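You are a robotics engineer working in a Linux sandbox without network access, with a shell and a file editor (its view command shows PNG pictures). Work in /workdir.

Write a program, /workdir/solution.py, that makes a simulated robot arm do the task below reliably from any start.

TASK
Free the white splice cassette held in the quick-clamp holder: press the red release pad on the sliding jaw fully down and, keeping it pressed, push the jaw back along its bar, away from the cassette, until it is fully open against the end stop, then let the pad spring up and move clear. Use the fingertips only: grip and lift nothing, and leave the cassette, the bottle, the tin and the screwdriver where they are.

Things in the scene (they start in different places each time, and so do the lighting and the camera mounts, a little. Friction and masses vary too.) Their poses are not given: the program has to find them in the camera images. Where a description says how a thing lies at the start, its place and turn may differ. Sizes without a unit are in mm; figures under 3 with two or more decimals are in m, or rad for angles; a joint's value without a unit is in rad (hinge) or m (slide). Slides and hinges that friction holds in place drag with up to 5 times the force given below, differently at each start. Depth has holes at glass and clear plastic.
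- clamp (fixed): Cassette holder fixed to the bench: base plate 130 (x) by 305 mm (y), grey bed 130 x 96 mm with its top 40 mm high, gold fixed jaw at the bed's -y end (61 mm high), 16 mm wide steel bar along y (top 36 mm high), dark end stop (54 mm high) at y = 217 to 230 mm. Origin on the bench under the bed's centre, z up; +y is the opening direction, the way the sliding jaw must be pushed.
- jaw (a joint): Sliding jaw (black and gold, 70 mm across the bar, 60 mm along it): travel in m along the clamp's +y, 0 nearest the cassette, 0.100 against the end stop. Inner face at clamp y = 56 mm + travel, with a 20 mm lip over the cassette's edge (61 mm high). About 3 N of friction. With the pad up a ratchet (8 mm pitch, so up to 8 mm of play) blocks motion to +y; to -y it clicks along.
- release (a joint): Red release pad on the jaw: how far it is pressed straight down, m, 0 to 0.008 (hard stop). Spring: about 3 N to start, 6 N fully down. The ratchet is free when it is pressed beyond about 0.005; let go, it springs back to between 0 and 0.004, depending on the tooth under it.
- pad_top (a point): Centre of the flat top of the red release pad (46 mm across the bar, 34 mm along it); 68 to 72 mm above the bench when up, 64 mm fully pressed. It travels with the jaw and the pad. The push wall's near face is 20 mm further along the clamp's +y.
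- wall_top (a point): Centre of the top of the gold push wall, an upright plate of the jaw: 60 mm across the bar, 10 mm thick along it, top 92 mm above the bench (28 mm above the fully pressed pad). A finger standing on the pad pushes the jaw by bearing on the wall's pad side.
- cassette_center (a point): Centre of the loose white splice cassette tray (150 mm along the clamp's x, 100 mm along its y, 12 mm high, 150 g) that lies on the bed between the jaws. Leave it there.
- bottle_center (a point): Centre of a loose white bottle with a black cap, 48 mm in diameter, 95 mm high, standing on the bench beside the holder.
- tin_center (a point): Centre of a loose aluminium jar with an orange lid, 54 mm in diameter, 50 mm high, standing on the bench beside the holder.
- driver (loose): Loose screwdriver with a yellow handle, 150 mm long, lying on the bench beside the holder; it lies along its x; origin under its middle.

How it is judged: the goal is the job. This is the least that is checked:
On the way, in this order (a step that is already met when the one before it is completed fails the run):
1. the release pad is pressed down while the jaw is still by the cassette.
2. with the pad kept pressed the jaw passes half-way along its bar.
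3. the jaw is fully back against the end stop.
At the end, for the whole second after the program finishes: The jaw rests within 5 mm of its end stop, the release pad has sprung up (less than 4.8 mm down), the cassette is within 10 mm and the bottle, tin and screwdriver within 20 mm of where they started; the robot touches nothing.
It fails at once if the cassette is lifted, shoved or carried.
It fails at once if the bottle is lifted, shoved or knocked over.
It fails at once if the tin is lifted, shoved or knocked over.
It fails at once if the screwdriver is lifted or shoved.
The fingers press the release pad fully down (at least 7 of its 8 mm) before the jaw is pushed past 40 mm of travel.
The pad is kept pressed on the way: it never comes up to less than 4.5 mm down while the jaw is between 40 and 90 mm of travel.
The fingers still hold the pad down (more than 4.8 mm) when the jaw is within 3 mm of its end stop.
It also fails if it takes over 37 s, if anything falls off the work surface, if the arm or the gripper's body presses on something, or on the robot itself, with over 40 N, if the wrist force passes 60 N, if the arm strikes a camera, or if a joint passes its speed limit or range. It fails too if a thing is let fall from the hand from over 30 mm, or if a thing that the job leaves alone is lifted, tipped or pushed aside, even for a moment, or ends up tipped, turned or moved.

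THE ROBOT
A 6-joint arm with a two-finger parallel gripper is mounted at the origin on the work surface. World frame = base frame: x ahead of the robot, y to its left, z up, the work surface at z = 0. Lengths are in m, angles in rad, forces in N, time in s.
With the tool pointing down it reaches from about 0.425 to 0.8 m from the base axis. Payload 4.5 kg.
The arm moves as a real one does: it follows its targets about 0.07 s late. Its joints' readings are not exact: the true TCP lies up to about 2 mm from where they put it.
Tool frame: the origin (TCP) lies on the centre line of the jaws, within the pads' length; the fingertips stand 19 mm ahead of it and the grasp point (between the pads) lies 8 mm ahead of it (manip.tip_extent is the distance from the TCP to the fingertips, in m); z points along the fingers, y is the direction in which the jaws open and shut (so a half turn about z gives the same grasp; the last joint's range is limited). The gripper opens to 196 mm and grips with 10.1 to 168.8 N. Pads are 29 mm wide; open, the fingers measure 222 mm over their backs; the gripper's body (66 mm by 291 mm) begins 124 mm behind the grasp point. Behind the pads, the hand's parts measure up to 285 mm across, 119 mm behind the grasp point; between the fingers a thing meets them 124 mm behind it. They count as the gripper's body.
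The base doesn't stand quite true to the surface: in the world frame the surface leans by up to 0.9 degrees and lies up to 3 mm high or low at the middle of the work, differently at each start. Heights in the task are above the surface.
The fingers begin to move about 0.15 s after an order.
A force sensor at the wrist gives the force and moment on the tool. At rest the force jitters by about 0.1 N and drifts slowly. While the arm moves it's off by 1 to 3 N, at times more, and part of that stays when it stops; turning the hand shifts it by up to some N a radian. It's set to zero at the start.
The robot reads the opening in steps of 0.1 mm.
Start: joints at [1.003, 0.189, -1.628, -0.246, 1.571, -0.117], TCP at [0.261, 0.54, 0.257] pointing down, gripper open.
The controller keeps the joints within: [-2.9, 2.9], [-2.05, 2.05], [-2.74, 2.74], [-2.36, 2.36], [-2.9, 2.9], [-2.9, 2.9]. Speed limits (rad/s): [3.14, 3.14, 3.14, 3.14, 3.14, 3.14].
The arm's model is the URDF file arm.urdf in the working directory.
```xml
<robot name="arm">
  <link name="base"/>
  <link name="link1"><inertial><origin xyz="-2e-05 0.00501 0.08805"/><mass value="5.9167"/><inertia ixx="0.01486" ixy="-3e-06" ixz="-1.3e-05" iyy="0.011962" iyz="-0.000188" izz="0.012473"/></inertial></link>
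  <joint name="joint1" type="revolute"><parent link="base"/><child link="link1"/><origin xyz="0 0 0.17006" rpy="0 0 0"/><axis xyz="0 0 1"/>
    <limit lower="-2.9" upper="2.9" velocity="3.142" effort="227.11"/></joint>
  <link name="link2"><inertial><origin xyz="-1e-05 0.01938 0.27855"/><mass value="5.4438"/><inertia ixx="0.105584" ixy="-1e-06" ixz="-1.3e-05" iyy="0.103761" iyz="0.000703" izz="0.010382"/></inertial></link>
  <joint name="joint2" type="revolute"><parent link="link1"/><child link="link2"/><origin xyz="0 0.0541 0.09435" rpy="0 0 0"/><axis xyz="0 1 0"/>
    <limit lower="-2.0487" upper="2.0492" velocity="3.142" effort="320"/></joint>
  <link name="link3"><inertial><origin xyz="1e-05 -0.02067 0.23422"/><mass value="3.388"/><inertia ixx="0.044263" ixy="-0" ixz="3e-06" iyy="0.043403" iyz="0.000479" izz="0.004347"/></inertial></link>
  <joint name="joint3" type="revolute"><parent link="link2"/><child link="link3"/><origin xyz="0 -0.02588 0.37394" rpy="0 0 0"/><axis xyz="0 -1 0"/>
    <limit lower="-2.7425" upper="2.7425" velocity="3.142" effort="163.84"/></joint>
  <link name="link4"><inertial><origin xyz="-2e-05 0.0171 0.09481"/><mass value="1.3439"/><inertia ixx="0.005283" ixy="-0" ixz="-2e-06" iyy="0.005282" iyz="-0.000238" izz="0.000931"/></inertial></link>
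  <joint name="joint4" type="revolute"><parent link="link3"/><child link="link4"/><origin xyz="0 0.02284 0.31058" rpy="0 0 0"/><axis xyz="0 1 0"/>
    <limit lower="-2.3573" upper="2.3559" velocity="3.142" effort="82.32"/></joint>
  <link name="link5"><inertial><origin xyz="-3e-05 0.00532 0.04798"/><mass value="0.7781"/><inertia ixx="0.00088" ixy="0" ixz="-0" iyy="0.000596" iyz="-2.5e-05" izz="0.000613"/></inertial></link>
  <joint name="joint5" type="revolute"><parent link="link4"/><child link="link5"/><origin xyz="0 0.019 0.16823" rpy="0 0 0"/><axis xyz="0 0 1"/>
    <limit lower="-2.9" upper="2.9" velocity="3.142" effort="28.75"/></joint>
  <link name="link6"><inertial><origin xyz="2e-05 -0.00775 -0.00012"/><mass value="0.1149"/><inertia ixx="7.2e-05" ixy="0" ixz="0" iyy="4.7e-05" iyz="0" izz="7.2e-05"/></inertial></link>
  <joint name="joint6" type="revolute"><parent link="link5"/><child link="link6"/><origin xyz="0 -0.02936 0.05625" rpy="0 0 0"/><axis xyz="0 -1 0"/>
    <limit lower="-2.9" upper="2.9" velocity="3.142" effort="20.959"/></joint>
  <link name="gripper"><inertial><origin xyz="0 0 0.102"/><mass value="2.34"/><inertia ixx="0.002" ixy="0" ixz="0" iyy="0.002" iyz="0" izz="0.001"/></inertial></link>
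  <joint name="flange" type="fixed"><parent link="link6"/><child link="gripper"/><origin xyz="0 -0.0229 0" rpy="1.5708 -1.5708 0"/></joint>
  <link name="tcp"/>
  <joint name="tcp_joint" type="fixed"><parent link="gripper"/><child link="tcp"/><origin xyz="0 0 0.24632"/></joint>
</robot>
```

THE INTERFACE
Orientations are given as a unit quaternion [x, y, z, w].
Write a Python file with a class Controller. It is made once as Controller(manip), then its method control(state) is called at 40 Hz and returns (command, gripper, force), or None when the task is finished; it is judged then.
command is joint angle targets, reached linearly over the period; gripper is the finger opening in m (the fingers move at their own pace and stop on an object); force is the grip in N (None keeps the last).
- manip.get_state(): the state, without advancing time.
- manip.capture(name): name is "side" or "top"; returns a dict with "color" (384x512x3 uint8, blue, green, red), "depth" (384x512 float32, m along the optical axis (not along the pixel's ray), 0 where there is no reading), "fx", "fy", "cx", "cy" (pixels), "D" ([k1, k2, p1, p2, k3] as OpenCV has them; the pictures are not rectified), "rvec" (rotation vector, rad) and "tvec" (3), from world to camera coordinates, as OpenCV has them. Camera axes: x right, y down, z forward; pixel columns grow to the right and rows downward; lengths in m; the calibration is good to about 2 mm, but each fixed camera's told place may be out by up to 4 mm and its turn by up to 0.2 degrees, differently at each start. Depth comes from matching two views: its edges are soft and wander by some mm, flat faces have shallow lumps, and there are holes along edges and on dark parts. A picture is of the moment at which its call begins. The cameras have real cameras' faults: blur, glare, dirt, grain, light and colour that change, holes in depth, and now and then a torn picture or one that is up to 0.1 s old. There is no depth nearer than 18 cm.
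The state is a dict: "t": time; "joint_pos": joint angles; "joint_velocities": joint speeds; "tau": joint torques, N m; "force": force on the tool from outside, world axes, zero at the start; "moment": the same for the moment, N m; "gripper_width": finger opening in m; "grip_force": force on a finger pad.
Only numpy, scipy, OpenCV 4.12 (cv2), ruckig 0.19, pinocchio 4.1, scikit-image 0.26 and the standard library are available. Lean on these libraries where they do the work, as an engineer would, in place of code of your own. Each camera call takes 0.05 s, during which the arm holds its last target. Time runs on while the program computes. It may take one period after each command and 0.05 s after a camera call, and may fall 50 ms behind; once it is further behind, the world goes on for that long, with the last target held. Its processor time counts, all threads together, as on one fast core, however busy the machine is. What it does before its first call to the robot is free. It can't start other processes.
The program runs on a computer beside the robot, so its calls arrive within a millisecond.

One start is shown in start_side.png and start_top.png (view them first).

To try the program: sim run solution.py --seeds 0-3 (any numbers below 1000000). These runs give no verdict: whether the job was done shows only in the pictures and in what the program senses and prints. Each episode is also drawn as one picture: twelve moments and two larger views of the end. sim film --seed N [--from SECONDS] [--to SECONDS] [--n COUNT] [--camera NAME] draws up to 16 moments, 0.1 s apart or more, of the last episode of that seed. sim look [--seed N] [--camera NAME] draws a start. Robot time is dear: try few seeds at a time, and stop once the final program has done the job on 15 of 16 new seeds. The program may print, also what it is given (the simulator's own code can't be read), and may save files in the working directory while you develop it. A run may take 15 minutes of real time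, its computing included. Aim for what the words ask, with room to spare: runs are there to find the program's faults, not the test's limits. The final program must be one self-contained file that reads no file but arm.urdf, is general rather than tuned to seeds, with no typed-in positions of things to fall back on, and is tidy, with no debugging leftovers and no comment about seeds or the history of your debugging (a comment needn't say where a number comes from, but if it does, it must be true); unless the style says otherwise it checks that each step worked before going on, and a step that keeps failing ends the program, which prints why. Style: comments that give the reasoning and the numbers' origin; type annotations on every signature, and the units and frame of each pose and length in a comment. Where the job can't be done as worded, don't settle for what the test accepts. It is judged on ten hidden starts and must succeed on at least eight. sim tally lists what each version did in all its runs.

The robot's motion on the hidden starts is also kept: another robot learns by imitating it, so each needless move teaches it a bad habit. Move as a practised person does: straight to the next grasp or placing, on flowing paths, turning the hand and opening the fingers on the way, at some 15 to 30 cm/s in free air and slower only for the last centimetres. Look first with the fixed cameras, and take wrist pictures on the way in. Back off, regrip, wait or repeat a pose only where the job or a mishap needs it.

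View /workdir/start_side.png

View /workdir/start_top.png

```bash
cd /workdir; ls -la; sim --help; cat arm.urdf | head -60; nproc; python3 -V
```

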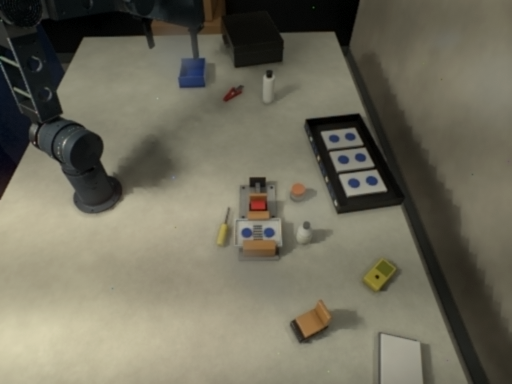

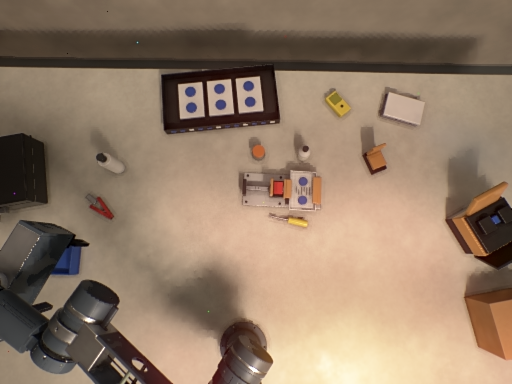

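```text
total 424
drwxr-xr-x  3 agent agent   4096 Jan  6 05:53 .
drwxr-xr-x 23 root  root    4096 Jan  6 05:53 ..
-rw-r--r--  1 agent agent   3059 Jan  1  1970 arm.urdf
drwxr-xr-x  2 agent agent   4096 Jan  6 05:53 pics
-rw-r--r--  1 agent agent 205281 Jan  1  1970 start_side.png
-rw-r--r--  1 agent agent 208126 Jan  1  1970 start_top.png
usage: sim [-h] {run,look,film,tally} ...

positional arguments:
  {run,look,film,tally}

options:
  -h, --help            show this help message and exit
<robot name="arm">
  <link name="base"/>
  <link name="link1"><inertial><origin xyz="-2e-05 0.00501 0.08805"/><mass value="5.9167"/><inertia ixx="0.01486" ixy="-3e-06" ixz="-1.3e-05" iyy="0.011962" iyz="-0.000188" izz="0.012473"/></inertial></link>
  <joint name="joint1" type="revolute"><parent link="base"/><child link="link1"/><origin xyz="0 0 0.17006" rpy="0 0 0"/><axis xyz="0 0 1"/>
    <limit lower="-2.9" upper="2.9" velocity="3.142" effort="227.11"/></joint>
  <link name="link2"><inertial><origin xyz="-1e-05 0.01938 0.27855"/><mass value="5.4438"/><inertia ixx="0.105584" ixy="-1e-06" ixz="-1.3e-05" iyy="0.103761" iyz="0.000703" izz="0.010382"/></inertial></link>
  <joint name="joint2" type="revolute"><parent link="link1"/><child link="link2"/><origin xyz="0 0.0541 0.09435" rpy="0 0 0"/><axis xyz="0 1 0"/>
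    <limit lower="-2.0487" upper="2.0492" velocity="3.142" effort="320"/></joint>
  <link name="link3"><inertial><origin xyz="1e-05 -0.02067 0.23422"/><mass value="3.388"/><inertia ixx="0.044263" ixy="-0" ixz="3e-06" iyy="0.043403" iyz="0.000479" izz="0.004347"/></inertial></link>
  <joint name="joint3" type="revolute"><parent link="link2"/><child link="link3"/><origin xyz="0 -0.02588 0.37394" rpy="0 0 0"/><axis xyz="0 -1 0"/>
    <limit lower="-2.7425" upper="2.7425" velocity="3.142" effort="163.84"/></joint>
  <link name="link4"><inertial><origin xyz="-2e-05 0.0171 0.09481"/><mass value="1.3439"/><inertia ixx="0.005283" ixy="-0" ixz="-2e-06" iyy="0.005282" iyz="-0.000238" izz="0.000931"/></inertial></link>
  <joint name="joint4" type="revolute"><parent link="link3"/><child link="link4"/><origin xyz="0 0.02284 0.31058" rpy="0 0 0"/><axis xyz="0 1 0"/>
    <limit lower="-2.3573" upper="2.3559" velocity="3.142" effort="82.32"/></joint>
  <link name="link5"><inertial><origin xyz="-3e-05 0.00532 0.04798"/><mass value="0.7781"/><inertia ixx="0.00088" ixy="0" ixz="-0" iyy="0.000596" iyz="-2.5e-05" izz="0.000613"/></inertial></link>
  <joint name="joint5" type="revolute"><parent link="link4"/><child link="link5"/><origin xyz="0 0.019 0.16823" rpy="0 0 0"/><axis xyz="0 0 1"/>
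    <limit lower="-2.9" upper="2.9" velocity="3.142" effort="28.75"/></joint>
  <link name="link6"><inertial><origin xyz="2e-05 -0.00775 -0.00012"/><mass value="0.1149"/><inertia ixx="7.2e-05" ixy="0" ixz="0" iyy="4.7e-05" iyz="0" izz="7.2e-05"/></inertial></link>
  <joint name="joint6" type="revolute"><parent link="link5"/><child link="link6"/><origin xyz="0 -0.02936 0.05625" rpy="0 0 0"/><axis xyz="0 -1 0"/>
    <limit lower="-2.9" upper="2.9" velocity="3.142" effort="20.959"/></joint>
  <link name="gripper"><inertial><origin xyz="0 0 0.102"/><mass value="2.34"/><inertia ixx="0.002" ixy="0" ixz="0" iyy="0.002" iyz="0" izz="0.001"/></inertial></link>
  <joint name="flange" type="fixed"><parent link="link6"/><child link="gripper"/><origin xyz="0 -0.0229 0" rpy="1.5708 -1.5708 0"/></joint>
  <link name="tcp"/>
  <joint name="tcp_joint" type="fixed"><parent link="gripper"/><child link="tcp"/><origin xyz="0 0 0.24632"/></joint>
</robot>4
Python 3.13.15
```

```bash
cd /workdir; sim run --help; sim look --help; sim film --help; ls pics
mkdir -p dev; cat > dev/grab.py <<'E'
import pickle, os, time, numpy as np
class Controller:
    def __init__(s, manip):
        s.m=manip
        print([a for a in dir(manip) if not a.startswith('_')], manip.tip_extent)
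        d={'state':manip.get_state(),'caps':[]}
        for i in range(3):
            for n in ('top','side'):
                d['caps'].append((n,manip.capture(n)))
        pickle.dump(d,open('/workdir/dev/cap_%d.pkl'%int(time.time()*1000),'wb'))
        print(d['state'], manip.get_state()['t'])
    def control(s,st): return None
E
sim run dev/grab.py --seeds 0-7; ls dev pics
```

```text
usage: sim run [-h] [--seeds SEEDS] [--film] program

positional arguments:
  program

options:
  -h, --help     show this help message and exit
  --seeds SEEDS
  --film
usage: sim look [-h] [--seed SEED] [--camera CAMERA]

options:
  -h, --help       show this help message and exit
  --seed SEED
  --camera CAMERA
usage: sim film [-h] [--seed SEED] [--from START] [--to STOP] [--n N]
                [--camera CAMERA]

options:
  -h, --help       show this help message and exit
  --seed SEED
  --from START
  --to STOP
  --n N
  --camera CAMERA
seed 0: ran (1.73 s, 0.13 s of it while the program computed)
  peaks (forces smoothed over 0.04 s; joint_speed as a share of its limit): {'wrist_N': 0.06, 'joint_speed': 0.0}
  printed:
    ['PlanningError', 'capture', 'get_state', 'tip_extent'] 0.019
    {'t': 0.0, 'joint_pos': array([ 1.00299957,  0.18888043, -1.62876753, -0.24562084,  1.57080514,
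           -0.11700452]), 'joint_velocities': array([ 5.55507432e-04, -6.38299774e-04, -9.73604898e-04, -5.78335868e-04,
           -7.10093252e-04,  1.56994482e-05]), 'tau': array([-1.28742867e-01, -4.31225949e+01,  2.91649526e+01, -8.18302800e+00,
           -3.98748813e-02,  2.95720302e-03]), 'force': array([0., 0., 0.]), 'moment': array([-4.26964389e-05, -6.00752536e-04,  3.63401457e-04]), 'grip_force': 0.0, 'gripper_width': 0.19653099999999998} 0.4333
seed 1: ran (1.72 s, 0.12 s of it while the program computed)
  peaks (forces smoothed over 0.04 s; joint_speed as a share of its limit): {'wrist_N': 0.04, 'joint_speed': 0.0}
  printed:
    ['PlanningError', 'capture', 'get_state', 'tip_extent'] 0.019
    {'t': 0.0, 'joint_pos': array([ 1.00300534,  0.18928023, -1.62877213, -0.24562233,  1.57080798,
           -0.11699906]), 'joint_velocities': array([-2.78713053e-04,  7.30779051e-05, -6.75169832e-04, -4.21445361e-04,
            6.67034353e-04,  6.04232665e-04]), 'tau': array([-4.39757301e-01, -3.71061831e+01,  2.92856470e+01, -8.22550371e+00,
           -4.95680814e-02,  6.88350600e-03]), 'force': array([0., 0., 0.]), 'moment': array([0.00696306, 0.00464177, 0.00262376]), 'grip_force': 0.0, 'gripper_width': 0.19653099999999998} 0.4167
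seed 2: ran (1.67 s, 0.07 s of it while the program computed)
  peaks (forces smoothed over 0.04 s; joint_speed as a share of its limit): {'wrist_N': 0.03, 'joint_speed': 0.0}
  printed:
    ['PlanningError', 'capture', 'get_state', 'tip_extent'] 0.019
    {'t': 0.0, 'joint_pos': array([ 1.00300377,  0.18928867, -1.62876679, -0.24562278,  1.57080267,
           -0.11699747]), 'joint_velocities': array([-0.00042081, -0.0003106 ,  0.00070404,  0.00040644,  0.00067887,
           -0.00087341]), 'tau': array([-5.31545500e-02, -3.77183450e+01,  2.91279274e+01, -8.16899760e+00,
           -3.45962167e-02, -5.26925966e-03]), 'force': array([0., 0., 0.]), 'moment': array([-0.00010689,  0.00101158,  0.00076283]), 'grip_force': 0.0, 'gripper_width': 0.19653099999999998} 0.3667
seed 3: ran (1.67 s, 0.07 s of it while the program computed)
  peaks (forces smoothed over 0.04 s; joint_speed as a share of its limit): {'wrist_N': 0.05, 'joint_speed': 0.0}
  printed:
    ['PlanningError', 'capture', 'get_state', 'tip_extent'] 0.019
    {'t': 0.0, 'joint_pos': array([ 1.00299574,  0.18928929, -1.62876862, -0.24562317,  1.5708016 ,
           -0.11700034]), 'joint_velocities': array([-3.58581073e-04,  3.62511090e-04, -2.32300632e-05,  2.17693883e-04,
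           -3.30851592e-04, -4.51046737e-04]), 'tau': array([ 4.65172013e-01, -3.77778645e+01,  2.91120627e+01, -8.15528829e+00,
            1.44032265e-02, -1.00314852e-03]), 'force': array([0., 0., 0.]), 'moment': array([-0.00548163,  0.00085857,  0.00417879]), 'grip_force': 0.0, 'gripper_width': 0.19653099999999998} 0.3667
seed 4: ran (1.6 s)
  peaks (forces smoothed over 0.04 s; joint_speed as a share of its limit): {'wrist_N': 0.04, 'joint_speed': 0.0}
  printed:
    ['PlanningError', 'capture', 'get_state', 'tip_extent'] 0.019
    {'t': 0.0, 'joint_pos': array([ 1.00300412,  0.18888544, -1.62801126, -0.24561423,  1.57080699,
           -0.1170005 ]), 'joint_velocities': array([-2.43973276e-05, -5.48570446e-04,  7.87054219e-04, -6.56678942e-05,
           -3.66716488e-04,  3.92841661e-04]), 'tau': array([-2.86586153e-01, -4.26365270e+01,  3.14017099e+01, -8.23279866e+00,
           -5.01149611e-02, -3.97658905e-03]), 'force': array([0., 0., 0.]), 'moment': array([ 0.0009724 , -0.00181871,  0.00851067]), 'grip_force': 0.0, 'gripper_width': 0.19653099999999998} 0.3
seed 5: ran (1.65 s, 0.05 s of it while the program computed)
  peaks (forces smoothed over 0.04 s; joint_speed as a share of its limit): {'wrist_N': 0.03, 'joint_speed': 0.0}
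  printed:
    ['PlanningError', 'capture', 'get_state', 'tip_extent'] 0.019
    {'t': 0.0, 'joint_pos': array([ 1.00300333,  0.18928653, -1.62876803, -0.24562744,  1.57080768,
           -0.11700312]), 'joint_velocities': array([ 1.31160632e-04,  8.79015161e-04, -7.01700193e-04, -1.00523289e-03,
            2.43960836e-04, -2.18951212e-05]), 'tau': array([-1.94142181e-01, -3.77544081e+01,  2.91141956e+01, -8.16167815e+00,
           -5.59023208e-02,  3.45905129e-03]), 'force': array([0., 0., 0.]), 'moment': array([-0.00819059, -0.00288072, -0.00069877]), 'grip_force': 0.0, 'gripper_width': 0.19653099999999998} 0.35
seed 6: ran (1.67 s, 0.07 s of it while the program computed)
  peaks (forces smoothed over 0.04 s; joint_speed as a share of its limit): {'wrist_N': 0.04, 'joint_speed': 0.0}
  printed:
    ['PlanningError', 'capture', 'get_state', 'tip_extent'] 0.019
    {'t': 0.0, 'joint_pos': array([ 1.00300299,  0.18887966, -1.62877263, -0.24562046,  1.57080515,
           -0.11699774]), 'joint_velocities': array([-5.45403809e-04,  8.00975384e-05, -8.74356153e-05, -1.06056123e-03,
           -4.14827838e-04,  2.38756171e-04]), 'tau': array([-4.27361118e-01, -4.27772516e+01,  2.92549128e+01, -8.20768422e+00,
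           -5.12986843e-02,  3.30762018e-03]), 'force': array([0., 0., 0.]), 'moment': array([ 0.00101307, -0.00548127,  0.00377954]), 'grip_force': 0.0, 'gripper_width': 0.19653099999999998} 0.3667
seed 7: ran (1.6 s)
  peaks (forces smoothed over 0.04 s; joint_speed as a share of its limit): {'wrist_N': 0.03, 'joint_speed': 0.0}
  printed:
    ['PlanningError', 'capture', 'get_state', 'tip_extent'] 0.019
    {'t': 0.0, 'joint_pos': array([ 1.00299783,  0.18888101, -1.62876956, -0.24562686,  1.57080416,
           -0.11700226]), 'joint_velocities': array([-0.00036494, -0.00059188, -0.00033019,  0.00037114,  0.00110448,
           -0.00084754]), 'tau': array([ 7.86664016e-02, -4.33875593e+01,  2.90948110e+01, -8.14157634e+00,
           -3.09890463e-02, -1.01919207e-02]), 'force': array([0., 0., 0.]), 'moment': array([ 0.00645927, -0.00225143, -0.00596387]), 'grip_force': 0.0, 'gripper_width': 0.19653099999999998} 0.3
8 run
dev:
cap_1799214889825.pkl
cap_1799214890139.pkl
cap_1799214890159.pkl
cap_1799214891147.pkl
cap_1799214908245.pkl
cap_1799214908887.pkl
cap_1799214909093.pkl
cap_1799214909339.pkl
grab.py

pics:
```

```bash
cd /workdir; cat > dev/v.py <<'E'
import pickle,glob,numpy as np,cv2
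fs=sorted(glob.glob('dev/cap_*.pkl'))
rows=[]
for f in fs:
    d=pickle.load(open(f,'rb'))
    r=[]
    for n,c in d['caps'][:2]:
        R=cv2.Rodrigues(np.array(c['rvec']))[0]
        print(n,(-R.T@np.array(c['tvec'])).round(3),R[2].round(2),c['fx'],c['cx'],np.round(c['D'],3))
        r.append(c['color'])
    rows.append(np.hstack(r))
cv2.imwrite('dev/a.png',np.vstack([np.hstack(rows[i:i+2]) for i in range(0,8,2)]))
E
python3 dev/v.py
```

View /workdir/dev/a.png

```text
top [ 0.352 -0.045  1.229] [ 0.18 -0.   -0.98] 313.264 255.836 [-0.054  0.059 -0.001  0.001 -0.019]
side [ 0.549 -0.759  0.977] [ 0.01  0.62 -0.78] 338.62399999999997 255.5 [-0.05  0.06  0.    0.    0.  ]
top [ 0.343 -0.041  1.228] [ 0.19 -0.01 -0.98] 313.264 255.836 [-0.054  0.059 -0.001  0.001 -0.019]
side [ 0.53  -0.767  0.99 ] [ 0.04  0.61 -0.79] 338.62399999999997 255.5 [-0.05  0.06  0.    0.    0.  ]
top [ 0.341 -0.05   1.225] [ 0.17  0.02 -0.98] 313.264 255.836 [-0.054  0.059 -0.001  0.001 -0.019]
side [ 0.503 -0.756  0.956] [ 0.04  0.62 -0.78] 338.62399999999997 255.5 [-0.05  0.06  0.    0.    0.  ]
top [ 0.352 -0.066  1.206] [ 0.18  0.01 -0.98] 313.264 255.836 [-0.054  0.059 -0.001  0.001 -0.019]
side [ 0.538 -0.782  0.959] [ 0.02  0.64 -0.77] 338.62399999999997 255.5 [-0.05  0.06  0.    0.    0.  ]
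top [ 0.387 -0.063  1.223] [ 0.16  0.   -0.99] 313.264 255.836 [-0.054  0.059 -0.001  0.001 -0.019]
side [ 0.549 -0.778  0.975] [ 0.    0.64 -0.77] 338.62399999999997 255.5 [-0.05  0.06  0.    0.    0.  ]
top [ 0.348 -0.055  1.235] [ 0.18  0.01 -0.98] 313.264 255.836 [-0.054  0.059 -0.001  0.001 -0.019]
side [ 0.561 -0.783  0.996] [-0.02  0.62 -0.78] 338.62399999999997 255.5 [-0.05  0.06  0.    0.    0.  ]
top [ 0.346 -0.049  1.217] [ 0.18 -0.01 -0.98] 313.264 255.836 [-0.054  0.059 -0.001  0.001 -0.019]
side [ 0.521 -0.775  0.971] [ 0.03  0.64 -0.77] 338.62399999999997 255.5 [-0.05  0.06  0.    0.    0.  ]
top [ 0.325 -0.069  1.209] [ 0.2   0.03 -0.98] 313.264 255.836 [-0.054  0.059 -0.001  0.001 -0.019]
side [ 0.512 -0.791  0.974] [ 0.03  0.64 -0.77] 338.62399999999997 255.5 [-0.05  0.06  0.    0.    0.  ]
```

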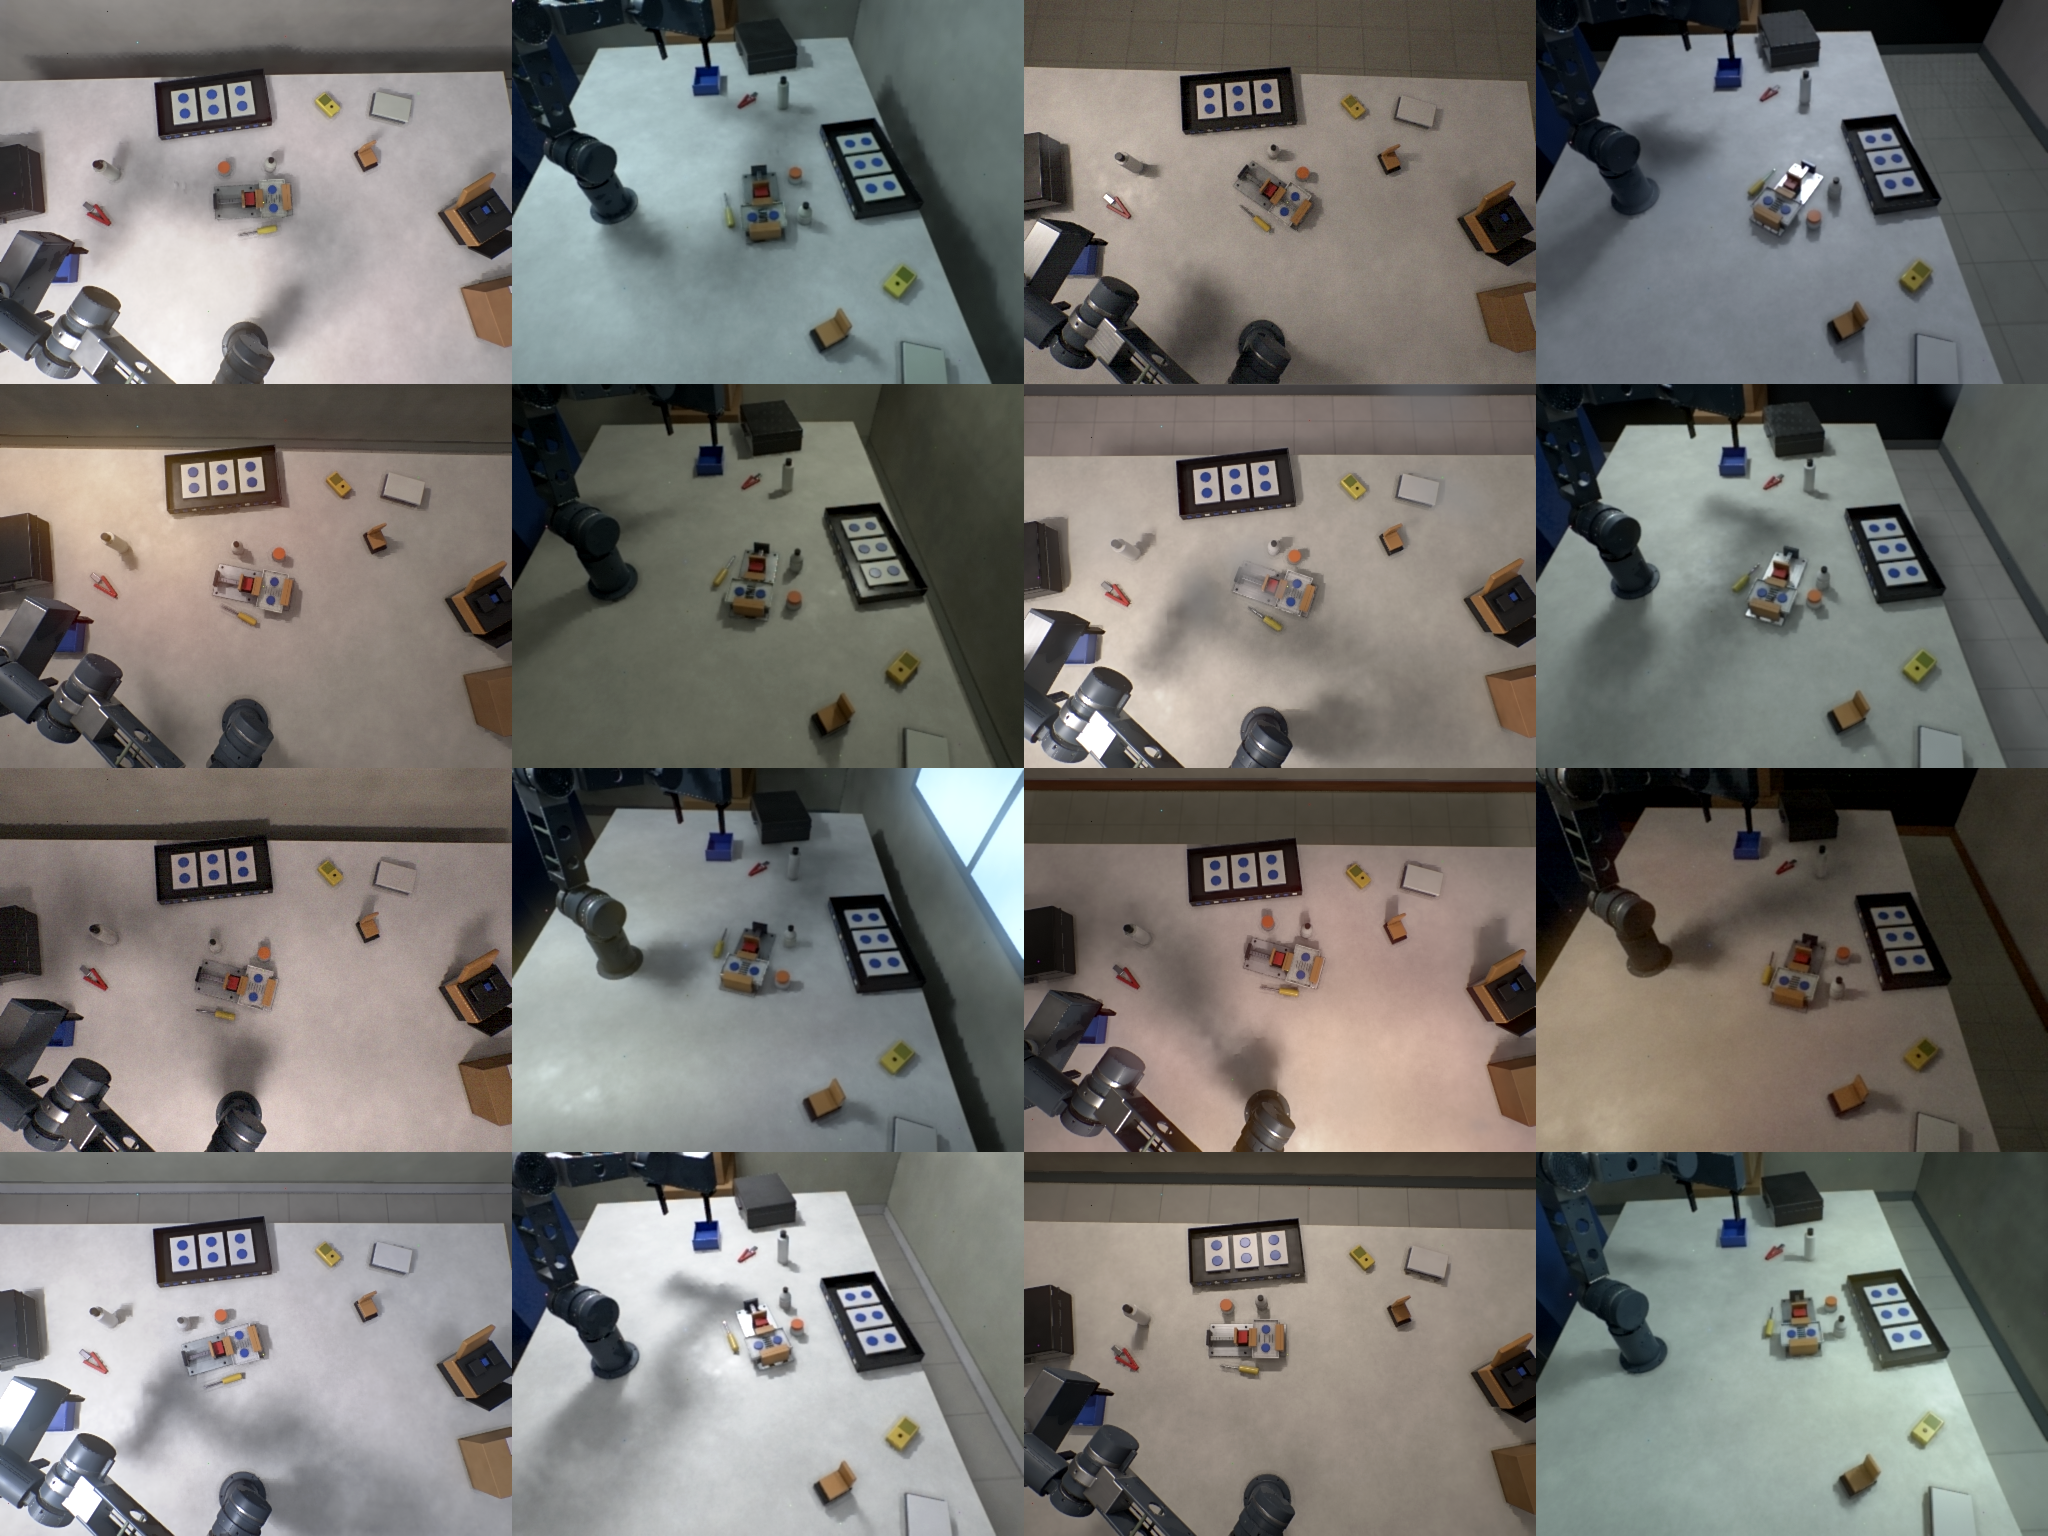

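```bash
cd /workdir; cat > dev/v.py <<'E'
import pickle,glob,numpy as np,cv2
fs=sorted(glob.glob('dev/cap_*.pkl'))
def K(c): return np.array([[c['fx'],0,c['cx']],[0,c['fy'],c['cy']],[0,0,1]])
def cloud(c):
    v,u=np.mgrid[:384,:512]
    n=cv2.undistortPoints(np.stack([u,v],-1).reshape(-1,1,2).astype(np.float32),K(c),np.array(c['D'])).reshape(384,512,2)
    P=np.dstack([n,np.ones((384,512))])*c['depth'][...,None]
    R=cv2.Rodrigues(np.array(c['rvec']))[0]
    return (P-np.array(c['tvec']).ravel())@R
rows=[]
for f in fs[:4]:
    d=pickle.load(open(f,'rb'))
    r=[]
    for n,c in d['caps'][:2]:
        u,v=cv2.projectPoints(np.array([[.56,-.04,.05]]),np.array(c['rvec']),np.array(c['tvec']),K(c),np.array(c['D']))[0].ravel().astype(int)
        sl=np.s_[v-55:v+55,u-55:u+55]
        z=cloud(c)[...,2]
        zz=cv2.applyColorMap(np.clip((z+.01)/.11*255,0,255).astype(np.uint8),cv2.COLORMAP_TURBO); zz[c['depth']==0]=0
        r+= [cv2.resize(c['color'][sl],(500,500),interpolation=cv2.INTER_CUBIC),cv2.resize(zz[sl],(500,500),interpolation=cv2.INTER_NEAREST)]
    rows.append(np.hstack(r))
cv2.imwrite('dev/a.png',np.vstack(rows))
E
python3 dev/v.py
```

View /workdir/dev/a.png

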